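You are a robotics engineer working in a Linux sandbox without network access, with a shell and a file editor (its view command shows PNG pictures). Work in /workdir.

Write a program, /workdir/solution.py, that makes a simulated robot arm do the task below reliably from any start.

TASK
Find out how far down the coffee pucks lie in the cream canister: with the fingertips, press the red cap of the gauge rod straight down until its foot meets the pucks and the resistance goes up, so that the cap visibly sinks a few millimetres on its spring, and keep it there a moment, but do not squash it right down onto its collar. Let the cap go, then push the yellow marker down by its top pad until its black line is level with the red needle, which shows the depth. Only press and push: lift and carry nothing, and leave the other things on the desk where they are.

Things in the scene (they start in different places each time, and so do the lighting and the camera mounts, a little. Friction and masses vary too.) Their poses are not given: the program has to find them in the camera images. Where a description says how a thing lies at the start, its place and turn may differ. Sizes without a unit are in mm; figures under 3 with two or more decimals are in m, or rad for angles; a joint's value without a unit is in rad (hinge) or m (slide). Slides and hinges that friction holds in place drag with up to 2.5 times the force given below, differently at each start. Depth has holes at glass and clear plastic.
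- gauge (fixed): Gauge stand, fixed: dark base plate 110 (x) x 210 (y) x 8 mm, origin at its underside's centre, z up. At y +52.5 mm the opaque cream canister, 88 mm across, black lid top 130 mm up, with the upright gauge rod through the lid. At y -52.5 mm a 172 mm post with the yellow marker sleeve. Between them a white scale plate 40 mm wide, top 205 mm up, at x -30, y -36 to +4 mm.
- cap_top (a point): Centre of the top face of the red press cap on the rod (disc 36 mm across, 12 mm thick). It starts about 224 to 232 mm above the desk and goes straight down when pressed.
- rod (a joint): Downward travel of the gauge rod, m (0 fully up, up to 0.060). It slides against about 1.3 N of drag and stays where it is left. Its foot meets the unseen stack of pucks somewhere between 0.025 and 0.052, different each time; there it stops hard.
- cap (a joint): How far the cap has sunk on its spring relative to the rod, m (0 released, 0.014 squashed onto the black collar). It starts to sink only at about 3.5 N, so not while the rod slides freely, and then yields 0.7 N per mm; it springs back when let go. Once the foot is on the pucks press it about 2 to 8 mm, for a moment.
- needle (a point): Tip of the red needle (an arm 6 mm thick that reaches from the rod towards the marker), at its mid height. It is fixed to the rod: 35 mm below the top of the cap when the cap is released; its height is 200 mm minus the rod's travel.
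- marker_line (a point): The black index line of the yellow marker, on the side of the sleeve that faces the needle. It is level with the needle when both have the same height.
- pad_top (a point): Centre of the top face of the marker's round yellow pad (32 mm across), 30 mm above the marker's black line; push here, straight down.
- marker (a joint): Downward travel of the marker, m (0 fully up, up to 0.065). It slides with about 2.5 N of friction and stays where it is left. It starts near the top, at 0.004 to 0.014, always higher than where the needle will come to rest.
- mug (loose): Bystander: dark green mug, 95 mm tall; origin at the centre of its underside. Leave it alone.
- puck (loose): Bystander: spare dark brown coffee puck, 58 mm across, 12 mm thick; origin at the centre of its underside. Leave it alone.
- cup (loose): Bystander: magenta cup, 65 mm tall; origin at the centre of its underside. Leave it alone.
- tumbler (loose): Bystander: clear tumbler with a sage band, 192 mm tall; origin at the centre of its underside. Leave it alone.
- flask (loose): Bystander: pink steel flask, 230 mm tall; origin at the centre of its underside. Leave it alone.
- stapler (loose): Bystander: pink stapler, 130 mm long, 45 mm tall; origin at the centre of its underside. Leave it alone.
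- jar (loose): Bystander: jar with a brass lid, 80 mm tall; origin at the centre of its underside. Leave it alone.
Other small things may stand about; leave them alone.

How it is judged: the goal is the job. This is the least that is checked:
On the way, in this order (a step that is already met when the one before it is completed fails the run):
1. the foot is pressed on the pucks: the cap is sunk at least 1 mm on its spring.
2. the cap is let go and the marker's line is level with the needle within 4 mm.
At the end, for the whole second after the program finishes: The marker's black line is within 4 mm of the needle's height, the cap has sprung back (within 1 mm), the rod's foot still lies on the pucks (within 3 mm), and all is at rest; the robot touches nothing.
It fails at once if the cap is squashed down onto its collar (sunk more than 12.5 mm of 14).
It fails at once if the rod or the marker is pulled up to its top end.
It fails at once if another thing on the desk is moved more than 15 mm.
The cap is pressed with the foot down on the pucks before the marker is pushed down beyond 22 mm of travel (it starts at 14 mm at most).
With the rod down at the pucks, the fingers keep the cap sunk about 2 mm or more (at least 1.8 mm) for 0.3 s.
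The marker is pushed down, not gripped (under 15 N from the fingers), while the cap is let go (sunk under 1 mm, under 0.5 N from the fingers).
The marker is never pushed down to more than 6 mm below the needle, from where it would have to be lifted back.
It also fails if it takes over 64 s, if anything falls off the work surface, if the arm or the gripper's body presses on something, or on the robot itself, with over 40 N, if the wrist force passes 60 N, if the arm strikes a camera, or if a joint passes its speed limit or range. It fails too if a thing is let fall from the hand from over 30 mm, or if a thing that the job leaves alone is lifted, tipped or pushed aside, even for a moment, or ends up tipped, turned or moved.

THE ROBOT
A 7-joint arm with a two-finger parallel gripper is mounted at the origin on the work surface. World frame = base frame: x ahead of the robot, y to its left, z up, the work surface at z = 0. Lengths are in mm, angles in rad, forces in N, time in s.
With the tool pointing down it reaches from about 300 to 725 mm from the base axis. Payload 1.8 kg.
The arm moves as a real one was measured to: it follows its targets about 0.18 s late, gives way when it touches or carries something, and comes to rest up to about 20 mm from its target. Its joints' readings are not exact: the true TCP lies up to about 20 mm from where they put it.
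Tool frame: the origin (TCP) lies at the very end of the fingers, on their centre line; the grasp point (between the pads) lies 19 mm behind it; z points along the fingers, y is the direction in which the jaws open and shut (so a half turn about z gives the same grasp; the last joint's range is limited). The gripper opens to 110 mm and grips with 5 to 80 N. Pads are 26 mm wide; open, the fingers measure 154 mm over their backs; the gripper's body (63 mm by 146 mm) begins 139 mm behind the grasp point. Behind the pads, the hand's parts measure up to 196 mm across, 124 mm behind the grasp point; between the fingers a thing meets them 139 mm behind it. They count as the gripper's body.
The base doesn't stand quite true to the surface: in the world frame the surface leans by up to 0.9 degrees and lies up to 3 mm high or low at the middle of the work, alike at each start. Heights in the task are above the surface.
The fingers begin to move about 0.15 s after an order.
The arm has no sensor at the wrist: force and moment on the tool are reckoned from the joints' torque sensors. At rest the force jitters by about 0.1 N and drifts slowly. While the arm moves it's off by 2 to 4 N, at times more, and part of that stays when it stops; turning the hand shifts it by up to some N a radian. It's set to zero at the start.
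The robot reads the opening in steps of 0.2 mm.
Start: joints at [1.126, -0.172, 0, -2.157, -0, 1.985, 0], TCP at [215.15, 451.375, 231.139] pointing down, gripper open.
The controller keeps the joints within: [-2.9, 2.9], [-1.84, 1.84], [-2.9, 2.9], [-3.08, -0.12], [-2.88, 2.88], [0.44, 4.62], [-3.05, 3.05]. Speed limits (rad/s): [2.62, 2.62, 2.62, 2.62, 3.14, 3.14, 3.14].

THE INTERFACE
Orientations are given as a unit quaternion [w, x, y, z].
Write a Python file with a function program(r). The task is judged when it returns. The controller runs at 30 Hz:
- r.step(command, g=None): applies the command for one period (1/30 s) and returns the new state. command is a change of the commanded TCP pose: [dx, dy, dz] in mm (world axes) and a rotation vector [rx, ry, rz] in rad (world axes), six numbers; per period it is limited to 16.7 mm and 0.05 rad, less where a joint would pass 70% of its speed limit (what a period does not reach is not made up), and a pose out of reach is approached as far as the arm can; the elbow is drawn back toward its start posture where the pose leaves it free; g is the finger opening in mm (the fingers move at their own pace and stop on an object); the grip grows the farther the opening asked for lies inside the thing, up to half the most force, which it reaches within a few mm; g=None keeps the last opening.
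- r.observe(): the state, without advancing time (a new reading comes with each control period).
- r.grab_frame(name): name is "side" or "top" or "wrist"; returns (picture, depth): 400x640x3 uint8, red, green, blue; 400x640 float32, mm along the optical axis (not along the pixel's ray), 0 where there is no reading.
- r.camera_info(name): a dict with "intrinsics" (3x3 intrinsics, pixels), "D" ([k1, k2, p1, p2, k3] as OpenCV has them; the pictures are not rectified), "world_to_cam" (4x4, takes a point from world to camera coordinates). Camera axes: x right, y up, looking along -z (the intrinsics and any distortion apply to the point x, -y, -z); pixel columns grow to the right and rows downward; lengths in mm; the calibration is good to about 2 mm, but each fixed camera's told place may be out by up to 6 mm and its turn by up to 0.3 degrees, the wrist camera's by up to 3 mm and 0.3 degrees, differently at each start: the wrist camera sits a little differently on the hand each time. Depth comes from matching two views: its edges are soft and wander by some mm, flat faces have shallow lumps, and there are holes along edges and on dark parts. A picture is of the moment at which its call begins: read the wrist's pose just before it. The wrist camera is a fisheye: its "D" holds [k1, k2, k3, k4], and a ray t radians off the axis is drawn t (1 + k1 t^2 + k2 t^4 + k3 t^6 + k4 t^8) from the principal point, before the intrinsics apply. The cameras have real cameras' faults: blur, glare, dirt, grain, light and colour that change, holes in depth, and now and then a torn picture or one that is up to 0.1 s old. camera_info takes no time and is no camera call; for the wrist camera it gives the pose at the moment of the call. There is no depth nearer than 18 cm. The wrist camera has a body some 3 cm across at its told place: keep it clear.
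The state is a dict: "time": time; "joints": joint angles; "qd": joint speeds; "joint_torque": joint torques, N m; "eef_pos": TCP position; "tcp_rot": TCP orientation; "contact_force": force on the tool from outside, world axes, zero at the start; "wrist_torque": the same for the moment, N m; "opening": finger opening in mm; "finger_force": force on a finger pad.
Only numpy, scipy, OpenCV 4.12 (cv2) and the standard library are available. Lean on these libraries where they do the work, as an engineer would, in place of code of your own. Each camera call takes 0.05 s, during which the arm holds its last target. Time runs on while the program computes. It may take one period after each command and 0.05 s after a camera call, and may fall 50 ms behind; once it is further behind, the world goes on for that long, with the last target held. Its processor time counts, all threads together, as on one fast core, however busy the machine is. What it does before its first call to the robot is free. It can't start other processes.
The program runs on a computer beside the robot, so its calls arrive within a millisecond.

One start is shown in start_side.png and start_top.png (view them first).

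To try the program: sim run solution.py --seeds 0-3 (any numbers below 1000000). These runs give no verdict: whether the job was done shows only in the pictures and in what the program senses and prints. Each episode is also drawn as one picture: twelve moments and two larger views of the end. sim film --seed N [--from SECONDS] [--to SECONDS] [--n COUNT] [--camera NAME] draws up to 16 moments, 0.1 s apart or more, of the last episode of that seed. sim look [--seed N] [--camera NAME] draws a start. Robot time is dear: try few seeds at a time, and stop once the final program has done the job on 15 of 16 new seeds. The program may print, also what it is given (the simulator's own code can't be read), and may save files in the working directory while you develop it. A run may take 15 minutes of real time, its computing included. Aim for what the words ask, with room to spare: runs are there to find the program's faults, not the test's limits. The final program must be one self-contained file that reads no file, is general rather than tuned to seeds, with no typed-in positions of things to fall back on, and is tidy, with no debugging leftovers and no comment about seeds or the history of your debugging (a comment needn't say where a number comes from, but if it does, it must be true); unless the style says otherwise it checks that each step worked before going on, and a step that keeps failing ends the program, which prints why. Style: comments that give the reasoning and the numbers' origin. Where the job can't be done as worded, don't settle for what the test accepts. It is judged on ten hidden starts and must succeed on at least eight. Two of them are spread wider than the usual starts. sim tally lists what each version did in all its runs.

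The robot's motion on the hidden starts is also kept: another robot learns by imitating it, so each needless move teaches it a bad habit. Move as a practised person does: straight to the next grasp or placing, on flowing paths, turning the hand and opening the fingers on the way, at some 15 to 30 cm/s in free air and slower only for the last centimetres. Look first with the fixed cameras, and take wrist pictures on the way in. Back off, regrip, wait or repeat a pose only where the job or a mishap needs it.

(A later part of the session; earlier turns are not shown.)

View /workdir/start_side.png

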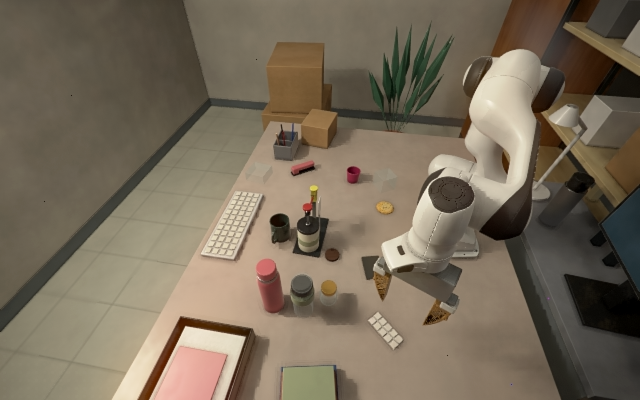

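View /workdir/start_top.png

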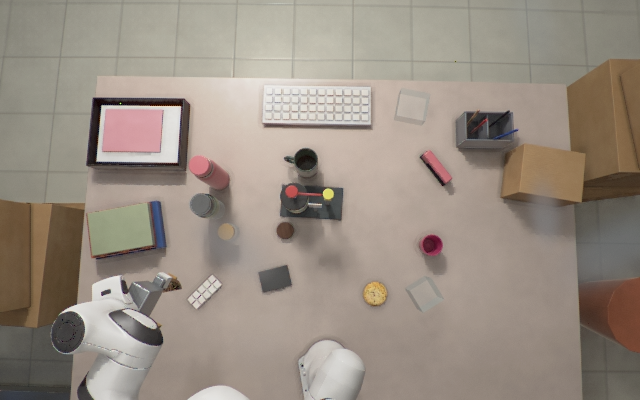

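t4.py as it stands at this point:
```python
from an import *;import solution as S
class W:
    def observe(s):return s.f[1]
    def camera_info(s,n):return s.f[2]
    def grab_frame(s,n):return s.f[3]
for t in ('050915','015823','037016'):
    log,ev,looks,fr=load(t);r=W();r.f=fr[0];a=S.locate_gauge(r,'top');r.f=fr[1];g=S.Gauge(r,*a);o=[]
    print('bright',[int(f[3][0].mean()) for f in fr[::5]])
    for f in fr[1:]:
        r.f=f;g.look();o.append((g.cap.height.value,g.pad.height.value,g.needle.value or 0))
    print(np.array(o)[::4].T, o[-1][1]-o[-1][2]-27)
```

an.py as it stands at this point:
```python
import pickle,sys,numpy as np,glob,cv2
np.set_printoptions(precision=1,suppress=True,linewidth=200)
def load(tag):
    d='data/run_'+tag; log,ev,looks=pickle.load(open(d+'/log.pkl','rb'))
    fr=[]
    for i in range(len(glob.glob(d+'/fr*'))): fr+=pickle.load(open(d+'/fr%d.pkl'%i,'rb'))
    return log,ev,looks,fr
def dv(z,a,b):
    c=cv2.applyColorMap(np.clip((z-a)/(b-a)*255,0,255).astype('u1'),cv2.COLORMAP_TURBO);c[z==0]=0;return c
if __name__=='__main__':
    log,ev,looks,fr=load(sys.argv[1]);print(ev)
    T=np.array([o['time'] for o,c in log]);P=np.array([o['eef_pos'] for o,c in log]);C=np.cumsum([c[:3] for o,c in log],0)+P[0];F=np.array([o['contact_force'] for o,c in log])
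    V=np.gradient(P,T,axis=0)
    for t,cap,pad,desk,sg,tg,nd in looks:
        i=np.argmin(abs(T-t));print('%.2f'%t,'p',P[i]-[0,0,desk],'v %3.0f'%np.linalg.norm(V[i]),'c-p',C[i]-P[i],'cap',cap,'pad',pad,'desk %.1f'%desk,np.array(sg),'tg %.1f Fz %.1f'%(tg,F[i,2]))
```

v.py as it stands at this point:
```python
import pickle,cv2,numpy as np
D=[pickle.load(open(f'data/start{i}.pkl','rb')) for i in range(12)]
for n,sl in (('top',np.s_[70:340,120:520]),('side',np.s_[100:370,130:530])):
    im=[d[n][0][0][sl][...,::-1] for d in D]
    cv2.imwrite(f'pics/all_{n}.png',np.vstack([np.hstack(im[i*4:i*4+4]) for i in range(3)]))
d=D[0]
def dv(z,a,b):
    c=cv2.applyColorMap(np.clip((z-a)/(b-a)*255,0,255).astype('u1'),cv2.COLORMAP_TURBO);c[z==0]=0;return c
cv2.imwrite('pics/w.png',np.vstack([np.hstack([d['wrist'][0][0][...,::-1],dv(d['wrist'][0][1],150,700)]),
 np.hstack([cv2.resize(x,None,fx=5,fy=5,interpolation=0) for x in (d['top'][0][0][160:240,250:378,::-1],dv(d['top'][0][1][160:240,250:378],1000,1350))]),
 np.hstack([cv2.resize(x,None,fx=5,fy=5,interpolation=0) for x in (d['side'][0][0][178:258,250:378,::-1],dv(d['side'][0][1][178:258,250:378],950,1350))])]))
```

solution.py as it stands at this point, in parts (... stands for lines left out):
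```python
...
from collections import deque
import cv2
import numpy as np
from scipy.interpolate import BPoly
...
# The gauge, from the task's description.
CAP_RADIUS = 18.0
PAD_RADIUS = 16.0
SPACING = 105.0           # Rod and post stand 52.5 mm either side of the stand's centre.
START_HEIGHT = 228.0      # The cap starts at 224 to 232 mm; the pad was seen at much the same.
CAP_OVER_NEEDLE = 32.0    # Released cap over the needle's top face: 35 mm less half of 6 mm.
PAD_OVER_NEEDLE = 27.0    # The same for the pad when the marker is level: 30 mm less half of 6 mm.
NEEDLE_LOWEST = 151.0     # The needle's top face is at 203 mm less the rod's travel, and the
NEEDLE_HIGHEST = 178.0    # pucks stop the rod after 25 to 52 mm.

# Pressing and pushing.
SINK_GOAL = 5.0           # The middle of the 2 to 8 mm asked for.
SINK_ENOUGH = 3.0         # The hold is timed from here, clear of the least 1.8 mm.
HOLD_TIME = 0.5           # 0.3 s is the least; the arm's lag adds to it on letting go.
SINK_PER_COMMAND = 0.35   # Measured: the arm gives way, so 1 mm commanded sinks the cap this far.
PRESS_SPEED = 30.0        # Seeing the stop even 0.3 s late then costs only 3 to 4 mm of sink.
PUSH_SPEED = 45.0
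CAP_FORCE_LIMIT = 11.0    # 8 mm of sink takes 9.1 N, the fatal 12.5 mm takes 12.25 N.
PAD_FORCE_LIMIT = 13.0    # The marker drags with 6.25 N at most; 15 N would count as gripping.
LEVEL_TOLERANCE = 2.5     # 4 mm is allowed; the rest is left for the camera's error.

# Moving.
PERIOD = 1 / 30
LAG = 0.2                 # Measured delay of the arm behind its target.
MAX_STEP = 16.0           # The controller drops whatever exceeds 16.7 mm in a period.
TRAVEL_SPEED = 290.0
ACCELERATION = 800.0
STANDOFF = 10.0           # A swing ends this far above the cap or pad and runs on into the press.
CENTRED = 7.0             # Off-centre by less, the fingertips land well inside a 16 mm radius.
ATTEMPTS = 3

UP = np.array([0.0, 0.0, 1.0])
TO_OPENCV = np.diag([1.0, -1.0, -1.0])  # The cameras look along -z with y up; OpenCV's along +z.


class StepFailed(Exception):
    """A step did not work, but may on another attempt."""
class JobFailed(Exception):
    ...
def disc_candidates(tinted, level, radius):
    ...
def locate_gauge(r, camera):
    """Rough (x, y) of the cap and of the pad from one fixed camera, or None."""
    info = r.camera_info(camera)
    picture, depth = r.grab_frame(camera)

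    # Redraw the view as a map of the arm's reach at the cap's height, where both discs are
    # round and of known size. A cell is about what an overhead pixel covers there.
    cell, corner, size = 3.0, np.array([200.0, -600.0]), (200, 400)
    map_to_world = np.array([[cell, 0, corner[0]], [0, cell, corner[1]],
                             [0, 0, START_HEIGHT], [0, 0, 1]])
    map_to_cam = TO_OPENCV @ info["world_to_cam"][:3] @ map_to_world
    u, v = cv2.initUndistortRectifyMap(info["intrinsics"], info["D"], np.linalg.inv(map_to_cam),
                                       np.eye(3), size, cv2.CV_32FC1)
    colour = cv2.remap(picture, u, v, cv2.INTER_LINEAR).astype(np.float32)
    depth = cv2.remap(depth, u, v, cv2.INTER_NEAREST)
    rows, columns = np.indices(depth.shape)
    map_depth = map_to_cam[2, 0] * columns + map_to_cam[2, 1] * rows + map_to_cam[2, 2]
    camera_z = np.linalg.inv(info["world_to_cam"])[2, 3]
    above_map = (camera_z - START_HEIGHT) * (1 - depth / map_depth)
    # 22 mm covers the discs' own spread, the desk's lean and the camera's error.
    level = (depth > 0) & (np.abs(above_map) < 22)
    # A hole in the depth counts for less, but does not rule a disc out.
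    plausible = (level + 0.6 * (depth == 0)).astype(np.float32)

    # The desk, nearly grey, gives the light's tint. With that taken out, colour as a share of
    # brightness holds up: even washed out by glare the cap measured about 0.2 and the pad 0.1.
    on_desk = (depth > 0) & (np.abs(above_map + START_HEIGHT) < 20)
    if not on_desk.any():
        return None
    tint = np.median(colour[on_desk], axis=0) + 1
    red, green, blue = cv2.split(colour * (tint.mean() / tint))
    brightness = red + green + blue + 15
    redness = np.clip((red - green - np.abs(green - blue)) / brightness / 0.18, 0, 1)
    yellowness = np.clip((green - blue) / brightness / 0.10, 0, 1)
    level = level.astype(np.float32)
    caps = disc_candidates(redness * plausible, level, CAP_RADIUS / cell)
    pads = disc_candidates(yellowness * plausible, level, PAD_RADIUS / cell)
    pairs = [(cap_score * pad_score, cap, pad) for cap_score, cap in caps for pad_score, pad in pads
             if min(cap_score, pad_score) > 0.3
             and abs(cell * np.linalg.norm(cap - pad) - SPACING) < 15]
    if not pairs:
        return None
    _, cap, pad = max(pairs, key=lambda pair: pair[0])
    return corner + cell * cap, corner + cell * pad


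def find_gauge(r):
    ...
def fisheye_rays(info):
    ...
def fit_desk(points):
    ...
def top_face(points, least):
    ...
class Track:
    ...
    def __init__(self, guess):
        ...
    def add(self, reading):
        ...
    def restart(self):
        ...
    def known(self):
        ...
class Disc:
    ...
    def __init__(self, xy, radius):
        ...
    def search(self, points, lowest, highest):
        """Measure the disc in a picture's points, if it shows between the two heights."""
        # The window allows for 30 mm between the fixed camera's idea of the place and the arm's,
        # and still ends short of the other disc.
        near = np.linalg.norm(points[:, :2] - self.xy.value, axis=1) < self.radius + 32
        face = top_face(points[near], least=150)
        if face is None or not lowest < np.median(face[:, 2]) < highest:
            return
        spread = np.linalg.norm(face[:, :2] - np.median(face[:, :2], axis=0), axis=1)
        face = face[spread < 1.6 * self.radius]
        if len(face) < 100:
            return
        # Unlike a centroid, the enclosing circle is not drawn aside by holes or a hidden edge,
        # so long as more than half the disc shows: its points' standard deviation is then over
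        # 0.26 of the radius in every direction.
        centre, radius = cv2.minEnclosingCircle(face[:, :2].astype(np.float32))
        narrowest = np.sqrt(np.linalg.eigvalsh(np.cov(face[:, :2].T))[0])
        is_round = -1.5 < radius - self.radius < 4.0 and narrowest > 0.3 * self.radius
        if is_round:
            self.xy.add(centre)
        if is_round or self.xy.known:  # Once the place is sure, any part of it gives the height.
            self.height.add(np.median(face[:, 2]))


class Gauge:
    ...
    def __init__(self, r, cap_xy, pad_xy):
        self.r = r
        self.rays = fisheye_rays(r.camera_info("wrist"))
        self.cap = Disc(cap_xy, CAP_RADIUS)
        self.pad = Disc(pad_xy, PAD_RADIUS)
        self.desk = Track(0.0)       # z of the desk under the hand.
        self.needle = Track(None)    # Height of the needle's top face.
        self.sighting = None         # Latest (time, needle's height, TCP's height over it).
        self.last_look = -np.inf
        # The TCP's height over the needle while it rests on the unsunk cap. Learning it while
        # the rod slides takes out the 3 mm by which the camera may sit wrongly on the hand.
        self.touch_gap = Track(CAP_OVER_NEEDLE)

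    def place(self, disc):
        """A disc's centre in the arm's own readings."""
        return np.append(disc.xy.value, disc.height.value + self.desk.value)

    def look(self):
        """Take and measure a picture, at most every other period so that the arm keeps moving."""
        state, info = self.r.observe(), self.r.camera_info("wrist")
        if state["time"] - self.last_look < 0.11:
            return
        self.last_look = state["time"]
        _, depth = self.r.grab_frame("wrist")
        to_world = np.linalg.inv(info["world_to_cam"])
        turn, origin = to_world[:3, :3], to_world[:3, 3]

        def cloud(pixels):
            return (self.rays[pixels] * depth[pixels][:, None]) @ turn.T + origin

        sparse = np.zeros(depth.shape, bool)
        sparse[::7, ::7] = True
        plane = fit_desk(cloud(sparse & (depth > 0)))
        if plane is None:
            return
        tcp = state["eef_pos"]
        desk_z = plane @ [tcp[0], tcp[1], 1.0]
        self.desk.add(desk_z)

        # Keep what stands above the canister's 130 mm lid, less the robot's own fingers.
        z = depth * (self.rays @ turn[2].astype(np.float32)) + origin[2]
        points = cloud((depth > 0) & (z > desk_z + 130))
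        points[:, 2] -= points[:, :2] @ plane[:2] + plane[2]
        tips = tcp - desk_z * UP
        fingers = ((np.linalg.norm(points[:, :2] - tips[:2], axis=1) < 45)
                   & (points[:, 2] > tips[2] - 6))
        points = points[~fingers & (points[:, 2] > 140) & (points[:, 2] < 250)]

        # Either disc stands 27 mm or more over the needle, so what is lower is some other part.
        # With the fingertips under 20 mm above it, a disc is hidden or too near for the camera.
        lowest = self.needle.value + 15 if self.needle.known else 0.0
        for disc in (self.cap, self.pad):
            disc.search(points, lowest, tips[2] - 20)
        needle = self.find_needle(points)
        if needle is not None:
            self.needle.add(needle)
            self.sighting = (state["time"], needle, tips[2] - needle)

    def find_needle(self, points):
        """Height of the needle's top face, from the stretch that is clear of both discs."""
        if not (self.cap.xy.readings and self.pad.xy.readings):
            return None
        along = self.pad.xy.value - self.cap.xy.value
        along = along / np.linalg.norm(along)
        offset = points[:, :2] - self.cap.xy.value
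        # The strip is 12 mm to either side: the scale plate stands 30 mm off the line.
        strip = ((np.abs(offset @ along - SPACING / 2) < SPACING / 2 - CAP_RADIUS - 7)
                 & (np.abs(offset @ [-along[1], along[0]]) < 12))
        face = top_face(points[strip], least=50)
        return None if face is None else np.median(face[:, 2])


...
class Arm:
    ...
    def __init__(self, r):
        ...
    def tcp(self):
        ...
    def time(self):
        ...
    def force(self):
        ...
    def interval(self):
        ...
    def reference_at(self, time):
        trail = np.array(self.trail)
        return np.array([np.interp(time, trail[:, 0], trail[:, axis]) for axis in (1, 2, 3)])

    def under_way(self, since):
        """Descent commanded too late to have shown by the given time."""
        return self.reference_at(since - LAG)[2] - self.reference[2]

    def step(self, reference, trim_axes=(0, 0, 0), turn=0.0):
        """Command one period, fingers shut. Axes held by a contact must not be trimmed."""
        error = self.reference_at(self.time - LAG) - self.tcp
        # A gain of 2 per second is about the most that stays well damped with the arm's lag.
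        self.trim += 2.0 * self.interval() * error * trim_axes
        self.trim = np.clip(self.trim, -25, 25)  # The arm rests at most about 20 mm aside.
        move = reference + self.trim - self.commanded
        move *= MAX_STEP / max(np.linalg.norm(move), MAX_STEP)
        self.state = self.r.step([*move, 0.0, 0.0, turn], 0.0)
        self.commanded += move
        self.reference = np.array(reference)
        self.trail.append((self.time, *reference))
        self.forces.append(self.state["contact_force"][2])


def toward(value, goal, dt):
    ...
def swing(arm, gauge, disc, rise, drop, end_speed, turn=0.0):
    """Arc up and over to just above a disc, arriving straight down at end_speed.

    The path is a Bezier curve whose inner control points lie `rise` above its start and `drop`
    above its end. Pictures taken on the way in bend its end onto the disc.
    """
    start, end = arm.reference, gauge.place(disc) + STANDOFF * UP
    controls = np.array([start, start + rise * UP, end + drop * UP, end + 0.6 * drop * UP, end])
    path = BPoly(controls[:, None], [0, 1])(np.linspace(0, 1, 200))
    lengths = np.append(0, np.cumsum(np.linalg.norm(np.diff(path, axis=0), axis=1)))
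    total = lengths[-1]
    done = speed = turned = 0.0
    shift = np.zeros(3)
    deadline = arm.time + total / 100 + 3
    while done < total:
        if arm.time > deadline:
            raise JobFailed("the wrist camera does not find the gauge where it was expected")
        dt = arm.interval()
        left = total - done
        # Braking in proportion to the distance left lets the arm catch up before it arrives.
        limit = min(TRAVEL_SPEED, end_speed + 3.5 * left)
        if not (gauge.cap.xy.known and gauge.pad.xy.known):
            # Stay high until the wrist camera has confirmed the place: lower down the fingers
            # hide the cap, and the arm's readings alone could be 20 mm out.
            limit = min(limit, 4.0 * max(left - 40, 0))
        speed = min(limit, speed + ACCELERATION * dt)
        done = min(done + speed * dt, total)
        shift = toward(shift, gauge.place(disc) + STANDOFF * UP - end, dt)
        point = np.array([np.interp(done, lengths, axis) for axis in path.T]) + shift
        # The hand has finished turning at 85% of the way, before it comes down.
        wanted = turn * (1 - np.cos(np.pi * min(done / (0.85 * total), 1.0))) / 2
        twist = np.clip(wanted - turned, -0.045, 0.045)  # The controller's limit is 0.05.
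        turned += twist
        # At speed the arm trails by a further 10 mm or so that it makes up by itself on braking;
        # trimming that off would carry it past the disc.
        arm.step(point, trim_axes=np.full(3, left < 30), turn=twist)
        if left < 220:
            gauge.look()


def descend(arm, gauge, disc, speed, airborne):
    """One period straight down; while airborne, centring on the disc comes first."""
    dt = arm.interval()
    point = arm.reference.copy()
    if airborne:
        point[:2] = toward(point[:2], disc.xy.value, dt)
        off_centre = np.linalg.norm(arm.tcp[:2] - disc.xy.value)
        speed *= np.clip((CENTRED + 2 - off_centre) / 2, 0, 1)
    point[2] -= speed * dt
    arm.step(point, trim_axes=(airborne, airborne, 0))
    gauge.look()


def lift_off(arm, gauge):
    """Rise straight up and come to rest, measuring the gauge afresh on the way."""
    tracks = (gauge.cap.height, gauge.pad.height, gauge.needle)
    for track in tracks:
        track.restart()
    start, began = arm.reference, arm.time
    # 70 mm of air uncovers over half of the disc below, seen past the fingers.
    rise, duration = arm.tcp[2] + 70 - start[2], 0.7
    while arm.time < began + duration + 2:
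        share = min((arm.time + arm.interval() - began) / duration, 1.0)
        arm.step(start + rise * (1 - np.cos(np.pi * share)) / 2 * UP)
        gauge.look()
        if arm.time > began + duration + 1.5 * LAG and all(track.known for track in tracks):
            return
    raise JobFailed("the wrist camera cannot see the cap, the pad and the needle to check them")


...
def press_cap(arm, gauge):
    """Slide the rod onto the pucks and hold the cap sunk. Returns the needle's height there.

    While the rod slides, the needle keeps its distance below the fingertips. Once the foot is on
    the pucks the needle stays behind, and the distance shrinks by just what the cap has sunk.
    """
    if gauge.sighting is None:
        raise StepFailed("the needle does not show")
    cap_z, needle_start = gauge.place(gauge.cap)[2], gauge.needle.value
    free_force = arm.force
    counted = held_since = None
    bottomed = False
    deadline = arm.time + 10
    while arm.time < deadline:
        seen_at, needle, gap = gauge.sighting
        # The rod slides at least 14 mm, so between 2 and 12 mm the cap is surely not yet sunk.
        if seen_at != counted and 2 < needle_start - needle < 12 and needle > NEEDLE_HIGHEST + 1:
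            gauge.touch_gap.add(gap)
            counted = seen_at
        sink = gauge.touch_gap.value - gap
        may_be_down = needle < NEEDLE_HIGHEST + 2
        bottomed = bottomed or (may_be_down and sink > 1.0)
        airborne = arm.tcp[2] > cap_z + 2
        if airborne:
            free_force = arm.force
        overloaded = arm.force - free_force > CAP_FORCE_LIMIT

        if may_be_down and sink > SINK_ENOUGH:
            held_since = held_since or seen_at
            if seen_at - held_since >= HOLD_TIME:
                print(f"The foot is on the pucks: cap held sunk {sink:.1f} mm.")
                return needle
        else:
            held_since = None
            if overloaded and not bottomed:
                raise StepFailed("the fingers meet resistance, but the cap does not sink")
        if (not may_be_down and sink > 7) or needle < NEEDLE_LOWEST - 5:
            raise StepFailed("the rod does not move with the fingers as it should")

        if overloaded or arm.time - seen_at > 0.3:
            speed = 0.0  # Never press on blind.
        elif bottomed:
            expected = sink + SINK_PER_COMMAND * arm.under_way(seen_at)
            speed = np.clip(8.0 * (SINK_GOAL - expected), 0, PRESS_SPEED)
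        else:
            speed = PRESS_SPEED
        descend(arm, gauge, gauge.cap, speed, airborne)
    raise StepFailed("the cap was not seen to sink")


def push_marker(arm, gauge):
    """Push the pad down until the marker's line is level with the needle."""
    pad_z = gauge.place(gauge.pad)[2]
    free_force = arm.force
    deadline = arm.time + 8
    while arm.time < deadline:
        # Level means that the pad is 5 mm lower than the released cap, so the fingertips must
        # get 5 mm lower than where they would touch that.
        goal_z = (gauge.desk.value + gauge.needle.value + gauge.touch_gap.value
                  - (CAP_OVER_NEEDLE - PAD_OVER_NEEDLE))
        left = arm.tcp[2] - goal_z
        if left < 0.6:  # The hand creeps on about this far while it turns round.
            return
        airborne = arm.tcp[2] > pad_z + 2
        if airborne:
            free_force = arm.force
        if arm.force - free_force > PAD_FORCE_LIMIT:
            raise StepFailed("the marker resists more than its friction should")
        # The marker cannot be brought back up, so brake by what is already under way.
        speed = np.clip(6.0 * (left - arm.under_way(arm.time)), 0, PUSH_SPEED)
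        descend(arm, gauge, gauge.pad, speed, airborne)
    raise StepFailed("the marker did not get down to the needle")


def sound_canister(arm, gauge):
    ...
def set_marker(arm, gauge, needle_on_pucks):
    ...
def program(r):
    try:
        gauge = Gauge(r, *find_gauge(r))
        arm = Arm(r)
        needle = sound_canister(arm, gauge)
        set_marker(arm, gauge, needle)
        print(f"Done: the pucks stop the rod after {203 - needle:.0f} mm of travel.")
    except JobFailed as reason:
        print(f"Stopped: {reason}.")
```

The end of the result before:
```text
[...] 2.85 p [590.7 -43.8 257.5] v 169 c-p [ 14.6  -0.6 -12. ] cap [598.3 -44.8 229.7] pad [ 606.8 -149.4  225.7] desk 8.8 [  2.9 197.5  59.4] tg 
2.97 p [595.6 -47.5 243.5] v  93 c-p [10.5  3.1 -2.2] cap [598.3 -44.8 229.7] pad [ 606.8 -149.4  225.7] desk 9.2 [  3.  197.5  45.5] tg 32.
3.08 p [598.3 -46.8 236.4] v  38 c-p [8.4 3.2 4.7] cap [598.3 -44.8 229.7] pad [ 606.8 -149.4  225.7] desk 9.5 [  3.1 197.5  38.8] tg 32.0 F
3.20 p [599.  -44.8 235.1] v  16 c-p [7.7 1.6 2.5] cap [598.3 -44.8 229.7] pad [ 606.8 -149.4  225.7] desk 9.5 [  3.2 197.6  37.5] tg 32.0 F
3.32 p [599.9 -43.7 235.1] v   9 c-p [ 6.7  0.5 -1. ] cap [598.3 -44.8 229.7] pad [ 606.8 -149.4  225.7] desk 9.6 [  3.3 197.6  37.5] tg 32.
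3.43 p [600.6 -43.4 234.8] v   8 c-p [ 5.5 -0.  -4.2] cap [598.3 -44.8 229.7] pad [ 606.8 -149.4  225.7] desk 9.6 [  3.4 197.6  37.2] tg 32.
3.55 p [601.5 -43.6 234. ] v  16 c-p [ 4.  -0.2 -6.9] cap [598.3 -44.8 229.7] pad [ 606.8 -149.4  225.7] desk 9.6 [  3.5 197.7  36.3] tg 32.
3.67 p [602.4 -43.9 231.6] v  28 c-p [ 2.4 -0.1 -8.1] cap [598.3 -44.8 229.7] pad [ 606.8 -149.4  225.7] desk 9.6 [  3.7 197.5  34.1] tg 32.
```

```bash
cd /workdir; python3 - <<'E'
s=open('solution.py').read()
def rep(a,b,n=1):
    global s
    assert s.count(a)==n,(a,s.count(a))
    s=s.replace(a,b)
rep('''NEEDLE_LOWEST = 151.0     # The needle's top face is at 203 mm less the rod's travel, and the
NEEDLE_HIGHEST = 178.0    # pucks stop the rod after 25 to 52 mm.
''','''NEEDLE_AT_TOP = 203.0     # The needle's top face with the rod fully up: 200 mm and half of 6 mm.
''')
rep("{203 - needle:.0f}","{NEEDLE_AT_TOP - needle:.0f}")
rep("SINK_PER_COMMAND = 0.35   # Measured: the arm gives way, so 1 mm commanded sinks the cap this far.","SINK_PER_COMMAND = 0.4    # Measured: the arm gives way, so 1 mm commanded sinks the cap this far.")
rep("TRAVEL_SPEED = 290.0\nACCELERATION = 800.0","TRAVEL_SPEED = 270.0      # Brisk, yet the next two commands can still make up for a picture.\nACCELERATION = 700.0      # Full speed in 0.4 s.")
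rep("PUSH_SPEED = 45.0\n","PUSH_SPEED = 45.0         # The marker's goal is known beforehand, so it may go faster.\n")
rep("STANDOFF = 10.0          #","STANDOFF = 10.0           #") if "STANDOFF = 10.0          #" in s else None
rep("ATTEMPTS = 3\n","CONTACT_MARGIN = 4.0      # The wrist camera's mount may put first touch this much too high.\nATTEMPTS = 3\n")
# disc search
rep('''        """Measure the disc in a picture's points, if it shows between the two heights."""''','''        """Measure the disc in a picture's points, if it shows below `highest`.

        Once its place is sure, a mere part of it gives its height, if that is above `lowest`.
        """''')
rep('''        if face is None or not lowest < np.median(face[:, 2]) < highest:
            return
''','''        if face is None:
            return
        height = np.median(face[:, 2])
''')
rep("        if len(face) < 100:\n","        if len(face) < 100 or height > highest:\n")
rep('''        if is_round or self.xy.known:  # Once the place is sure, any part of it gives the height.
            self.height.add(np.median(face[:, 2]))''','''        if is_round or (self.xy.known and height > lowest):
            self.height.add(height)''')
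rep("Either disc stands 27 mm or more over the needle,","Either disc stands over 20 mm above the needle,")
rep("lowest = self.needle.value + 15 if self.needle.known else 0.0","lowest = self.needle.value + 15")
rep("self.needle = Track(None)    # Height of the needle's top face.","self.needle = Track(NEEDLE_AT_TOP)  # Height of the needle's top face.")
rep("self.desk = Track(0.0)       #","self.desk = Track(0.0)              #")
rep("self.sighting = None         #","self.sighting = None                #")
rep("if not (self.cap.xy.readings and self.pad.xy.readings):","if not self.located:")
rep("if not (gauge.cap.xy.known and gauge.pad.xy.known):","if not gauge.located or gauge.sighting is None:")
rep('''    def place(self, disc):''','''    @property
    def located(self):
        return self.cap.xy.known and self.pad.xy.known

    def place(self, disc):''')
rep('''                 & (np.abs(offset @ [-along[1], along[0]]) < 12))''','''                 & (np.abs(offset @ [-along[1], along[0]]) < 12)
                 & (points[:, 2] < NEEDLE_AT_TOP + 3))''')
# trim
rep('''    def step(self, reference, trim_axes=(0, 0, 0), turn=0.0):
        """Command one period, fingers shut. Axes held by a contact must not be trimmed."""
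        error = self.reference_at(self.time - LAG) - self.tcp
        # A gain of 2 per second is about the most that stays well damped with the arm's lag.
        self.trim += 2.0 * self.interval() * error * trim_axes
        self.trim = np.clip(self.trim, -25, 25)  # The arm rests at most about 20 mm aside.
''','''    def step(self, reference, centring=False, turn=0.0):
        """Command one period, fingers shut.

        Centring trims the sideways error; a contact would hold that and wind the trim up. Height
        needs no trim, as every descent ends by what the camera sees.
        """
        if centring:
            error = self.reference_at(self.time - LAG) - self.tcp
            # A gain of 2 per second is about the most that stays well damped with the arm's lag.
            self.trim[:2] += 2.0 * self.interval() * error[:2]
            self.trim = np.clip(self.trim, -25, 25)  # The arm rests at most about 20 mm aside.
''')
rep("trim_axes=np.full(3, left < 30)","centring=left < 15")
rep("trim_axes=(airborne, airborne, 0)","centring=airborne")
rep("end_speed + 3.5 * left","end_speed + 2.6 * left")
rep("4.0 * max(left - 40, 0)","2.6 * max(left - 45, 0)")
rep('''        if arm.time > began + duration + 1.5 * LAG and all(track.known for track in tracks):
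''','''        at_rest = arm.time > began + duration + LAG and np.abs(arm.state["qd"]).max() < 0.015
        if at_rest and all(track.known for track in tracks):
''')
rep('''            return
    raise JobFailed("the wrist camera cannot see the cap, the pad and the needle to check them")''','''            return
    if not all(track.known for track in tracks):
        raise JobFailed("the wrist camera cannot see cap, pad and needle to check them")''')
i=s.index('    if gauge.sighting is None:\n        raise');j=s.index('def push_marker')
s=s[:i]+'''    cap_z = gauge.place(gauge.cap)[2]
    free_force = arm.force
    seen_at, needle, gap = gauge.sighting
    sliding, held_since = False, None
    deadline = arm.time + 10
    while arm.time < deadline:
        if gauge.sighting[0] > seen_at:
            # The needle's height repeats to about 0.2 mm, so 0.7 mm is a real move. A picture
            # between two moves was taken with the rod sliding and hence the cap unsunk.
            was_sliding, sliding = sliding, needle - gauge.sighting[1] > 0.7
            if was_sliding and sliding:
                gauge.touch_gap.add(gap)
            seen_at, needle, gap = gauge.sighting
        sink = gauge.touch_gap.value - gap
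        if not gauge.touch_gap.readings:
            # Until the rod has slid, a few mm of seeming sink are only the camera's mount.
            if sink > CONTACT_MARGIN + 3:
                raise StepFailed("the rod does not move with the fingers")
            sink = 0.0

        if sink > SINK_ENOUGH and not sliding:
            held_since = held_since or seen_at
            if seen_at - held_since >= HOLD_TIME:
                print(f"The foot is on the pucks: cap held sunk {sink:.1f} mm.")
                return needle
        else:
            held_since = None

        airborne = arm.tcp[2] > cap_z + CONTACT_MARGIN
        if airborne:
            free_force = arm.force
        overloaded = arm.force - free_force > CAP_FORCE_LIMIT
        if overloaded and sink < 1.0:
            raise StepFailed("the fingers meet resistance, but the cap does not sink")
        if overloaded or arm.time - seen_at > 0.3:
            speed = 0.0  # Never press on blind: 0.3 s is two pictures missed.
        elif sink > 1.0:
            expected = sink + SINK_PER_COMMAND * arm.under_way(seen_at)
            speed = np.clip(9.0 * (SINK_GOAL - expected), 0, PRESS_SPEED)
        else:
            speed = PRESS_SPEED
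        descend(arm, gauge, gauge.cap, speed, airborne)
    raise StepFailed("the cap was not seen to sink")


'''+s[j:]
rep("arm.tcp[2] > pad_z + 2","arm.tcp[2] > pad_z + CONTACT_MARGIN")
open('solution.py','w').write(s)
E
awk 'length>100{print FILENAME": "FNR}' solution.py; python3 t4.py | grep -v bright | grep ']]'
cat > t5.py <<'E'
import pickle,numpy as np,solution as S,cv2
class R:
    def __init__(s,d,f):s.d=d;s.f=f
    def camera_info(s,n):return s.d[n+'_info']
    def grab_frame(s,n):return s.f(*s.d[n][0])
rng=np.random.default_rng(0)
u8=lambda x:np.clip(x,0,255).round().astype('u1')
def holes(z,p):
    n=cv2.GaussianBlur(rng.normal(size=z.shape),(0,0),3);return np.where(n>np.quantile(n,1-p),0,z).astype('f4')
T={'dark':lambda i,z:(u8(i*.06-3+rng.normal(0,.7,i.shape)),holes(z,.2)),'bright':lambda i,z:(u8(i*1.9),z),'haze':lambda i,z:(u8(i*.5+120),z),'warm':lambda i,z:(u8(i*[1.25,1,.65]),z),'cold':lambda i,z:(u8(i*[.7,1,1.3]),z),'holes':lambda i,z:(i,holes(z,.5)),'blur':lambda i,z:(cv2.GaussianBlur(i,(0,0),2.5),z),'noise':lambda i,z:(u8(i+rng.normal(0,18,i.shape)),z)}
D=[pickle.load(open(f'data/start{i}.pkl','rb')) for i in range(12)]
for k,f in T.items():
    for cam in('top','side'):
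        o=[]
        for d in D:
            a=S.locate_gauge(R(d,lambda i,z:(i,z)),'top');b=S.locate_gauge(R(d,f),cam);o.append(None if b is None else int(np.abs(np.ravel(a)-np.ravel(b)).max()))
        print(k,cam,o)
E
python3 t5.py
```

```text
 [203.  195.  195.  192.7 189.6 181.4 170.9 167.8 167.9 167.9 167.9 167.8 167.9 167.9 167.9 167.9 167.9 167.9 167.9]] -0.5035265975299694
 [203.  203.  194.3 194.4 192.6 182.9 172.9 172.9 172.9 172.9 172.9 172.9 172.8 172.9 172.9 172.8 172.9 172.8]] 0.3907636003389712
 [203.  196.3 196.3 196.2 196.3 196.3 189.5 180.3 171.3 160.3 155.8 155.8 155.9 155.8 155.8 155.9 155.8 155.8 155.9 155.8 155.8 155.8 155.7]] 0.22570531374188363
dark top [3, 0, 0, 3, 0, 0, 3, 3, 3, 0, 3, 3]
dark side [12, 6, 21, 0, None, 6, None, 9, 3, 15, None, 15]
bright top [0, 0, 0, 0, 0, 0, 0, 0, 3, 0, 0, None]
bright side [12, 3, 21, 0, 15, None, 15, 21, 3, 18, 21, 18]
haze top [None, 0, None, 0, None, 0, None, 3, 3, 0, 3, None]
haze side [9, None, 18, None, None, 9, None, 6, 3, None, None, None]
warm top [0, 0, 0, 0, 0, 0, 0, 0, 0, 0, 0, 0]
warm side [12, 3, 21, 0, 15, 6, 15, 9, 3, 18, 21, 15]
cold top [0, 0, 0, 0, 0, 0, 0, 0, 0, 0, 0, 0]
cold side [12, 3, 21, 0, 15, 6, 12, 9, 3, 18, 21, 15]
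holes top [3, 3, 3, 0, 3, 6, 3, 3, 3, 0, 3, 0]
holes side [12, 9, 9, 609, 15, 9, 9, 18, 6, 15, 18, 12]
blur top [3, 0, 0, 0, 0, 0, 3, 0, 3, 0, 3, 3]
blur side [12, 6, 21, 9, 15, 9, 15, 12, 3, 21, 21, 12]
noise top [0, 0, 3, 0, 0, 0, 3, 3, 3, 0, 0, 3]
noise side [12, 9, 21, 6, 15, 6, None, 9, 3, 18, 21, 15]
```

```bash
cd /workdir; python3 - <<'E'
s=open('solution.py').read()
def rep(a,b,n=1):
    global s
    assert s.count(a)==n,(a,s.count(a))
    s=s.replace(a,b)
rep('''cv2.INTER_LINEAR).astype(np.float32)
''','''cv2.INTER_LINEAR).astype(np.float32)
    colour = np.maximum(colour - float(np.percentile(picture[::4, ::4], 0.5)), 0)  # Less any haze.
''')
rep("min(cap_score, pad_score) > 0.3","min(cap_score, pad_score) > 0.25")
open('solution.py','w').write(s)
E
python3 t5.py; cat solution.py wrap.py > dev.py; sim run dev.py --seeds 5-9 | tee out.txt | grep -v drawn; python3 pl.py $(awk '$1=="log"{print $2}' out.txt)
```

View /workdir/pics/w.png

```text
dark top [3, 0, 0, 3, 0, 0, 3, 3, 3, 0, 3, 3]
dark side [12, 6, 21, 0, None, 6, 6, 9, 6, 15, None, 15]
bright top [0, 0, 0, 0, 0, 6, 0, 0, 0, 0, 0, None]
bright side [12, 3, 21, 0, 15, None, 15, 21, 3, 18, 21, 15]
haze top [0, 0, 0, 0, 0, 0, 0, 0, 0, 0, 0, 0]
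haze side [12, 3, 21, 0, 15, 6, 15, 9, 6, 18, 21, 15]
warm top [0, 0, 0, 0, 0, 0, 0, 0, 0, 0, 0, 3]
warm side [12, 3, 21, 0, 15, 6, 15, 9, 6, 21, 21, 15]
cold top [3, 0, 0, 0, 0, 0, 3, 0, 3, 0, 0, 0]
cold side [12, 3, 21, 0, 15, 6, 12, 9, 6, 18, 21, 15]
holes top [3, 3, 3, 0, 3, 6, 3, 3, 3, 3, 3, 0]
holes side [12, 9, 81, 609, 15, 9, 9, 18, 9, 15, 18, 12]
blur top [0, 0, 0, 0, 3, 0, 3, 0, 3, 3, 3, 3]
blur side [12, 6, 21, 9, 15, 9, 15, 9, 6, 21, 21, 12]
noise top [3, 0, 3, 0, 0, 0, 3, 3, 0, 0, 3, 3]
noise side [12, 9, 21, 6, 15, 6, None, 9, 6, 18, 21, 15]
seed 5: ran (12.01 s, 0.21 s of it while the program computed)
  peaks (forces smoothed over 0.04 s; joint_speed as a share of its limit): {'wrist_N': 6.74, 'joint_speed': 0.27}
  printed:
    The foot is on the pucks: cap held sunk 4.8 mm.
    The marker's line is +0.1 mm from the needle.
    Done: the pucks stop the rod after 41 mm of travel.
    log 054860 t 10.5 [('swing', 0.1), ('press', 2.4), ('swing', 5.0), ('push_', 6.1), ('lift_', 7.7)]
seed 6: ran (12.22 s, 0.13 s of it while the program computed)
  peaks (forces smoothed over 0.04 s; joint_speed as a share of its limit): {'wrist_N': 6.73, 'joint_speed': 0.18}
  printed:
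    The foot is on the pucks: cap held sunk 4.7 mm.
    The marker's line is -0.3 mm from the needle.
    Done: the pucks stop the rod after 34 mm of travel.
    log 001927 t 10.8 [('swing', 0.1), ('press', 2.8), ('swing', 5.5), ('push_', 6.6), ('lift_', 8.0)]
seed 7: ran (12.94 s, 0.09 s of it while the program computed)
  peaks (forces smoothed over 0.04 s; joint_speed as a share of its limit): {'wrist_N': 6.97, 'joint_speed': 0.22}
  printed:
    The foot is on the pucks: cap held sunk 4.9 mm.
    The marker's line is +0.1 mm from the needle.
    Done: the pucks stop the rod after 52 mm of travel.
    log 062928 t 11.6 [('swing', 0.1), ('press', 2.8), ('swing', 6.0), ('push_', 7.3), ('lift_', 9.1)]
seed 8: ran (12.55 s, 0.07 s of it while the program computed)
  peaks (forces smoothed over 0.04 s; joint_speed as a share of its limit): {'wrist_N': 6.59, 'joint_speed': 0.17}
  printed:
    The foot is on the pucks: cap held sunk 4.8 mm.
    The marker's line is +0.2 mm from the needle.
    Done: the pucks stop the rod after 41 mm of travel.
    log 009625 t 11.2 [('swing', 0.1), ('press', 2.8), ('swing', 5.7), ('push_', 6.8), ('lift_', 8.4)]
seed 9: ran (12.29 s, 0.07 s of it while the program computed)
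  peaks (forces smoothed over 0.04 s; joint_speed as a share of its limit): {'wrist_N': 7.12, 'joint_speed': 0.25}
  printed:
    The foot is on the pucks: cap held sunk 5.1 mm.
    The marker's line is -0.0 mm from the needle.
    Done: the pucks stop the rod after 29 mm of travel.
    log 024703 t 10.9 [('swing', 0.1), ('press', 3.5), ('swing', 5.7), ('push_', 6.9), ('lift_', 8.2)]
5 run
054860 cap off 0.3 -0.8 v14 max 0.8 pad off -1.5 -3.8 v23 max 4.2 min h in transit 313 sink max 5.0, >2 for 1.05 s tg 34.1 vend 2 maxgap 0.00
001927 cap off 1.2 -0.7 v29 max 1.4 pad off -2.5 -3.8 v37 max 4.4 min h in transit 301 sink max 4.9, >2 for 1.05 s tg 30.4 vend 1 maxgap 0.00
062928 cap off -1.5 0.2 v26 max 2.3 pad off -4.0 -0.6 v16 max 4.3 min h in transit 301 sink max 4.9, >2 for 0.93 s tg 32.0 vend 2 maxgap 0.00
009625 cap off -0.4 -0.9 v31 max 0.9 pad off -2.4 0.7 v31 max 2.7 min h in transit 302 sink max 4.8, >2 for 0.93 s tg 31.9 vend 2 maxgap 0.00
024703 cap off -1.1 1.4 v27 max 2.9 pad off -1.9 0.6 v34 max 3.7 min h in transit 294 sink max 5.3, >2 for 0.82 s tg 32.0 vend 1 maxgap 0.00
```

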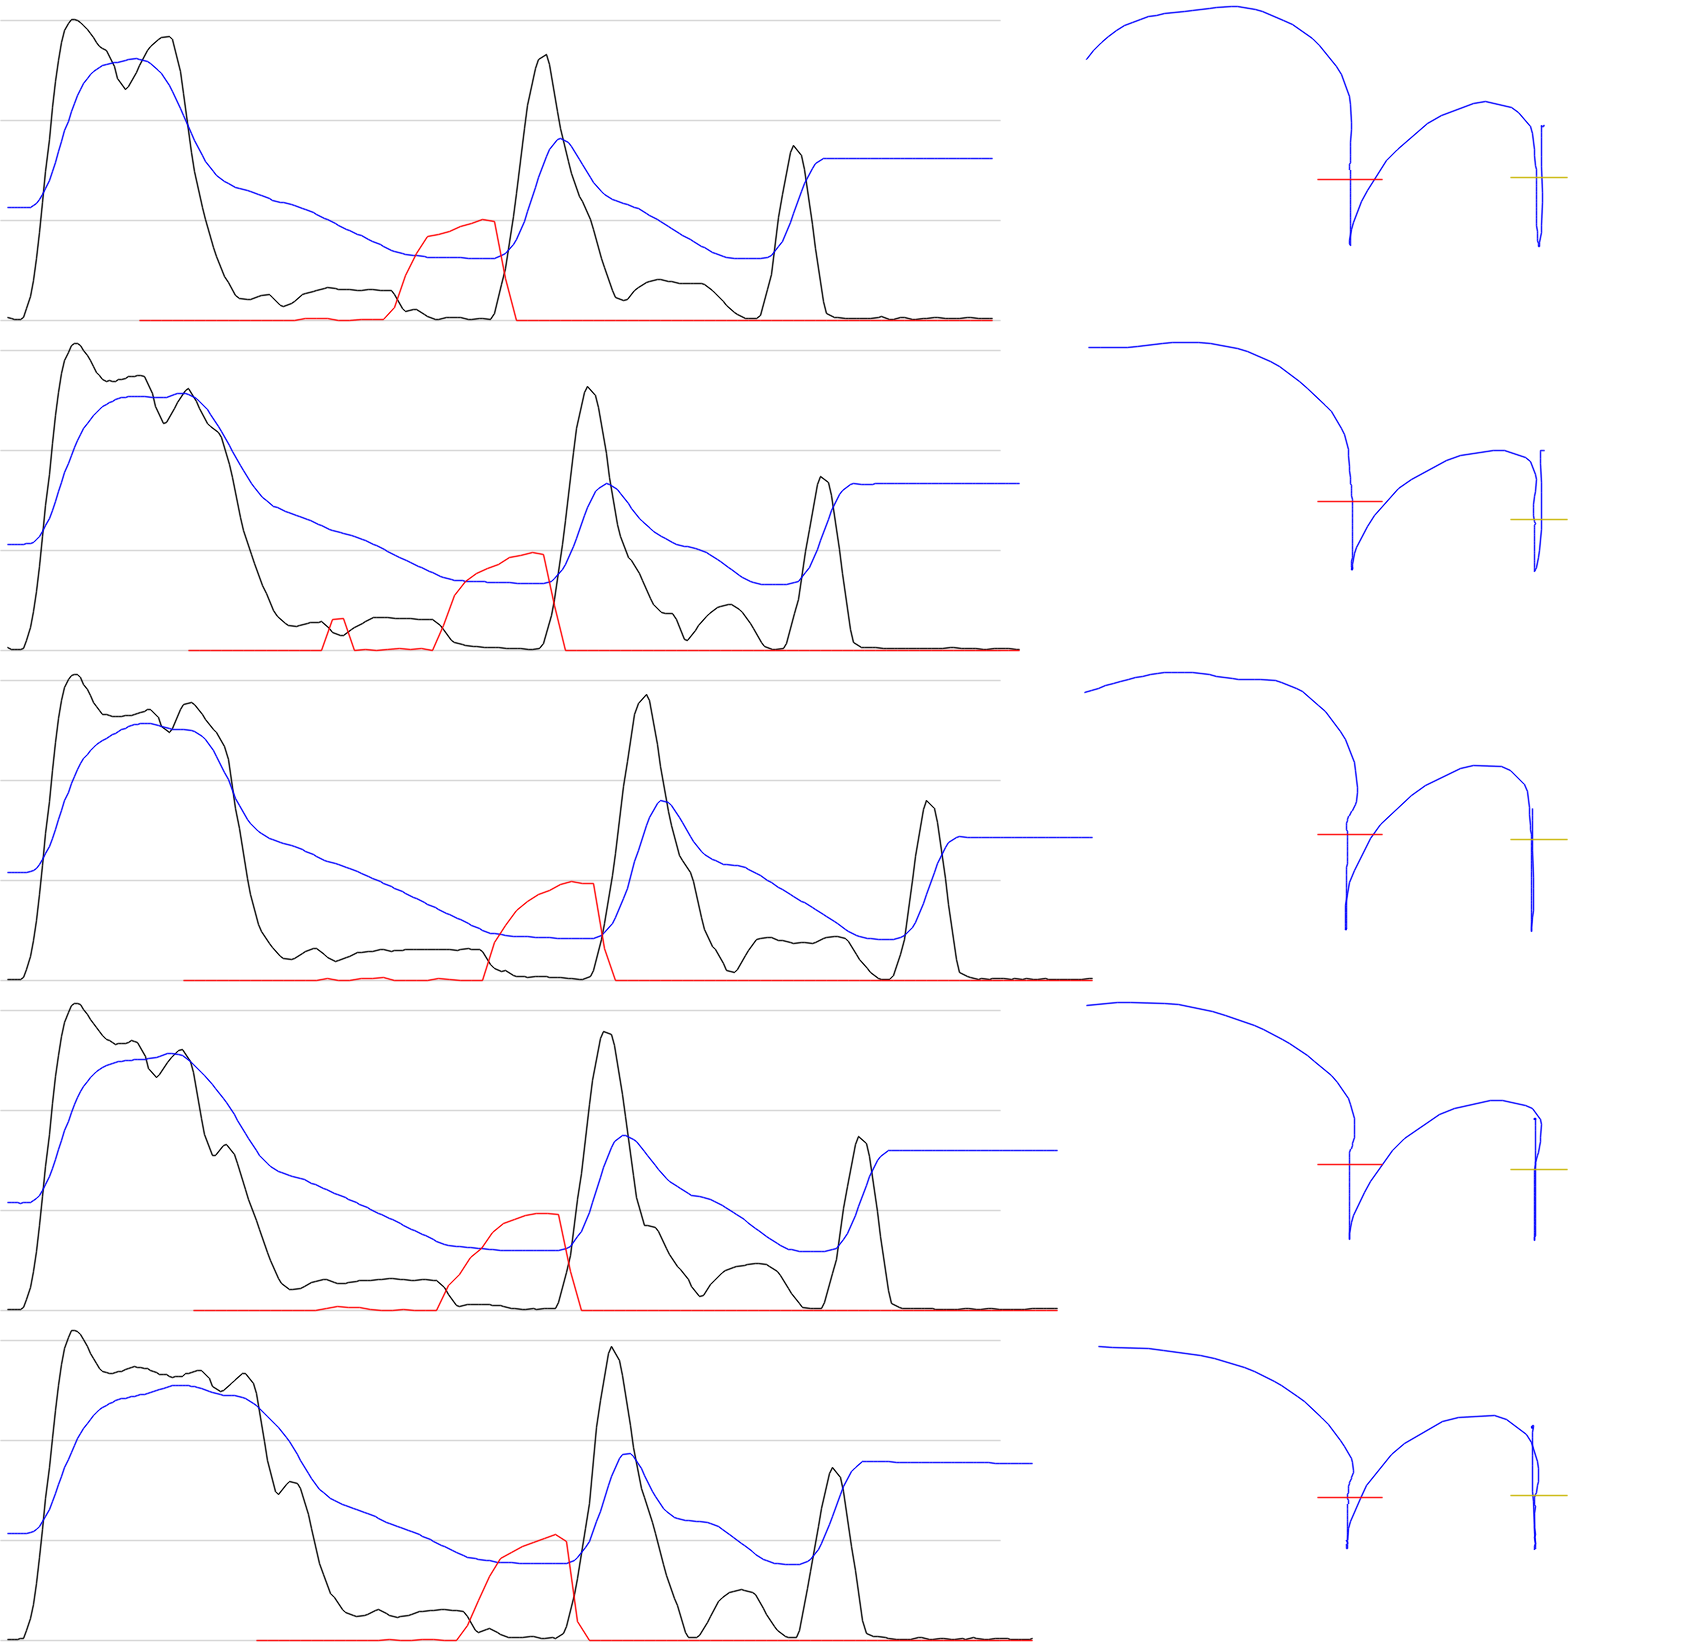

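```bash
cd /workdir; python3 - <<'E'
from an import *
np.set_printoptions(precision=3)
for t in('054860','024703'):
    log,ev,looks=pickle.load(open(f'data/run_{t}/log.pkl','rb'))
    for o,c in log[::2]:
        if o['time']>ev[-1][1]+.7:print('%.2f'%(o['time']-ev[-1][1]),o['qd'],o['joints'][:3],o['eef_pos'].round(1))
E
```

```text
0.82 [-0.025 -0.085  0.033  0.148  0.    -0.184  0.001] [ 0.39  -0.219 -0.13 ] [475.8 121.4 255.8]
0.93 [-0.027 -0.014  0.029  0.022  0.002 -0.03  -0.   ] [ 0.387 -0.225 -0.127] [476.  121.4 262.1]
1.05 [-0.026  0.002  0.025 -0.    -0.001 -0.004 -0.001] [ 0.384 -0.225 -0.124] [475.7 121.2 262.3]
1.17 [-0.025 -0.002  0.023  0.     0.001 -0.005 -0.003] [ 0.381 -0.225 -0.121] [475.6 121.1 262.2]
1.28 [-0.028 -0.001  0.025 -0.001  0.001  0.    -0.002] [ 0.378 -0.225 -0.119] [475.6 120.9 262.3]
1.40 [-0.028 -0.001  0.022  0.001 -0.     0.001 -0.004] [ 0.376 -0.225 -0.116] [475.6 120.8 262.3]
1.52 [-0.023 -0.001  0.024  0.     0.001 -0.    -0.002] [ 0.373 -0.225 -0.114] [475.6 120.6 262.4]
1.63 [-0.026  0.     0.023 -0.    -0.     0.002 -0.003] [ 0.37  -0.225 -0.111] [475.7 120.4 262.4]
1.75 [-0.024  0.002  0.022 -0.    -0.001 -0.001 -0.004] [ 0.368 -0.225 -0.109] [475.7 120.3 262.4]
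1.87 [-0.024 -0.001  0.023 -0.001 -0.001  0.001 -0.003] [ 0.365 -0.225 -0.106] [475.8 120.2 262.5]
1.98 [-0.022 -0.     0.022 -0.001  0.001 -0.    -0.004] [ 0.363 -0.225 -0.104] [475.8 120.  262.5]
2.10 [-0.023  0.001  0.022  0.     0.     0.001 -0.004] [ 0.361 -0.225 -0.102] [475.8 120.  262.5]
2.22 [-0.022  0.001  0.021  0.001  0.001 -0.    -0.003] [ 0.358 -0.225 -0.1  ] [475.9 119.8 262.6]
2.33 [-0.023  0.001  0.021 -0.001 -0.002  0.001 -0.001] [ 0.356 -0.225 -0.098] [475.9 119.7 262.6]
2.45 [-0.021 -0.     0.02   0.    -0.003  0.002 -0.003] [ 0.354 -0.225 -0.096] [476.  119.6 262.6]
2.57 [-0.019  0.     0.018 -0.001 -0.     0.    -0.002] [ 0.352 -0.225 -0.094] [475.9 119.4 262.6]
2.68 [-0.02   0.001  0.018 -0.002  0.002  0.001 -0.002] [ 0.35  -0.225 -0.092] [476.  119.3 262.6]
0.82 [-0.044 -0.023  0.035  0.204 -0.    -0.188 -0.   ] [-0.121  0.359 -0.162] [ 649.6 -162.5  272.8]
0.93 [-0.039  0.001  0.038  0.041 -0.    -0.029  0.002] [-0.126  0.358 -0.158] [ 650.  -162.7  279. ]
1.05 [-0.035  0.     0.042 -0.    -0.008 -0.01   0.   ] [-0.13   0.358 -0.154] [ 650.  -162.5  279.1]
1.17 [-0.029  0.002  0.036 -0.001 -0.013 -0.002  0.001] [-0.133  0.358 -0.149] [ 649.9 -162.2  278.9]
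1.28 [-0.027  0.     0.037 -0.    -0.013  0.     0.003] [-0.136  0.358 -0.146] [ 649.8 -162.   278.8]
1.40 [-0.027 -0.     0.034 -0.001 -0.013 -0.     0.001] [-0.139  0.358 -0.142] [ 649.8 -162.   278.7]
1.52 [-0.027  0.001  0.032 -0.    -0.012 -0.    -0.   ] [-0.141  0.358 -0.138] [ 649.8 -162.1  278.7]
1.63 [-0.026 -0.     0.031 -0.001 -0.012 -0.001  0.   ] [-0.144  0.358 -0.135] [ 649.8 -162.1  278.5]
1.75 [-0.025 -0.     0.032 -0.001 -0.012  0.001  0.   ] [-0.147  0.358 -0.132] [ 649.7 -162.1  278.5]
1.87 [-0.026 -0.     0.03  -0.001 -0.01  -0.    -0.001] [-0.15   0.358 -0.128] [ 649.7 -162.1  278.4]
1.98 [-0.023  0.001  0.028  0.    -0.011  0.     0.001] [-0.152  0.358 -0.125] [ 649.7 -162.2  278.3]
2.10 [-0.024 -0.     0.027 -0.001 -0.01  -0.    -0.   ] [-0.155  0.358 -0.122] [ 649.6 -162.2  278.2]
2.22 [-0.022 -0.001  0.026 -0.001 -0.009  0.     0.001] [-0.157  0.358 -0.119] [ 649.6 -162.2  278.2]
2.33 [-0.02  -0.     0.026  0.    -0.01  -0.     0.001] [-0.159  0.358 -0.116] [ 649.6 -162.2  278.1]
2.45 [-0.02  -0.     0.025  0.001 -0.008  0.    -0.001] [-0.161  0.358 -0.114] [ 649.6 -162.2  278. ]
2.57 [-0.019  0.     0.026 -0.    -0.01  -0.    -0.001] [-0.164  0.358 -0.111] [ 649.6 -162.2  278. ]
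2.68 [-0.021 -0.001  0.026 -0.001 -0.01   0.     0.001] [-0.166  0.358 -0.108] [ 649.6 -162.3  277.9]
```

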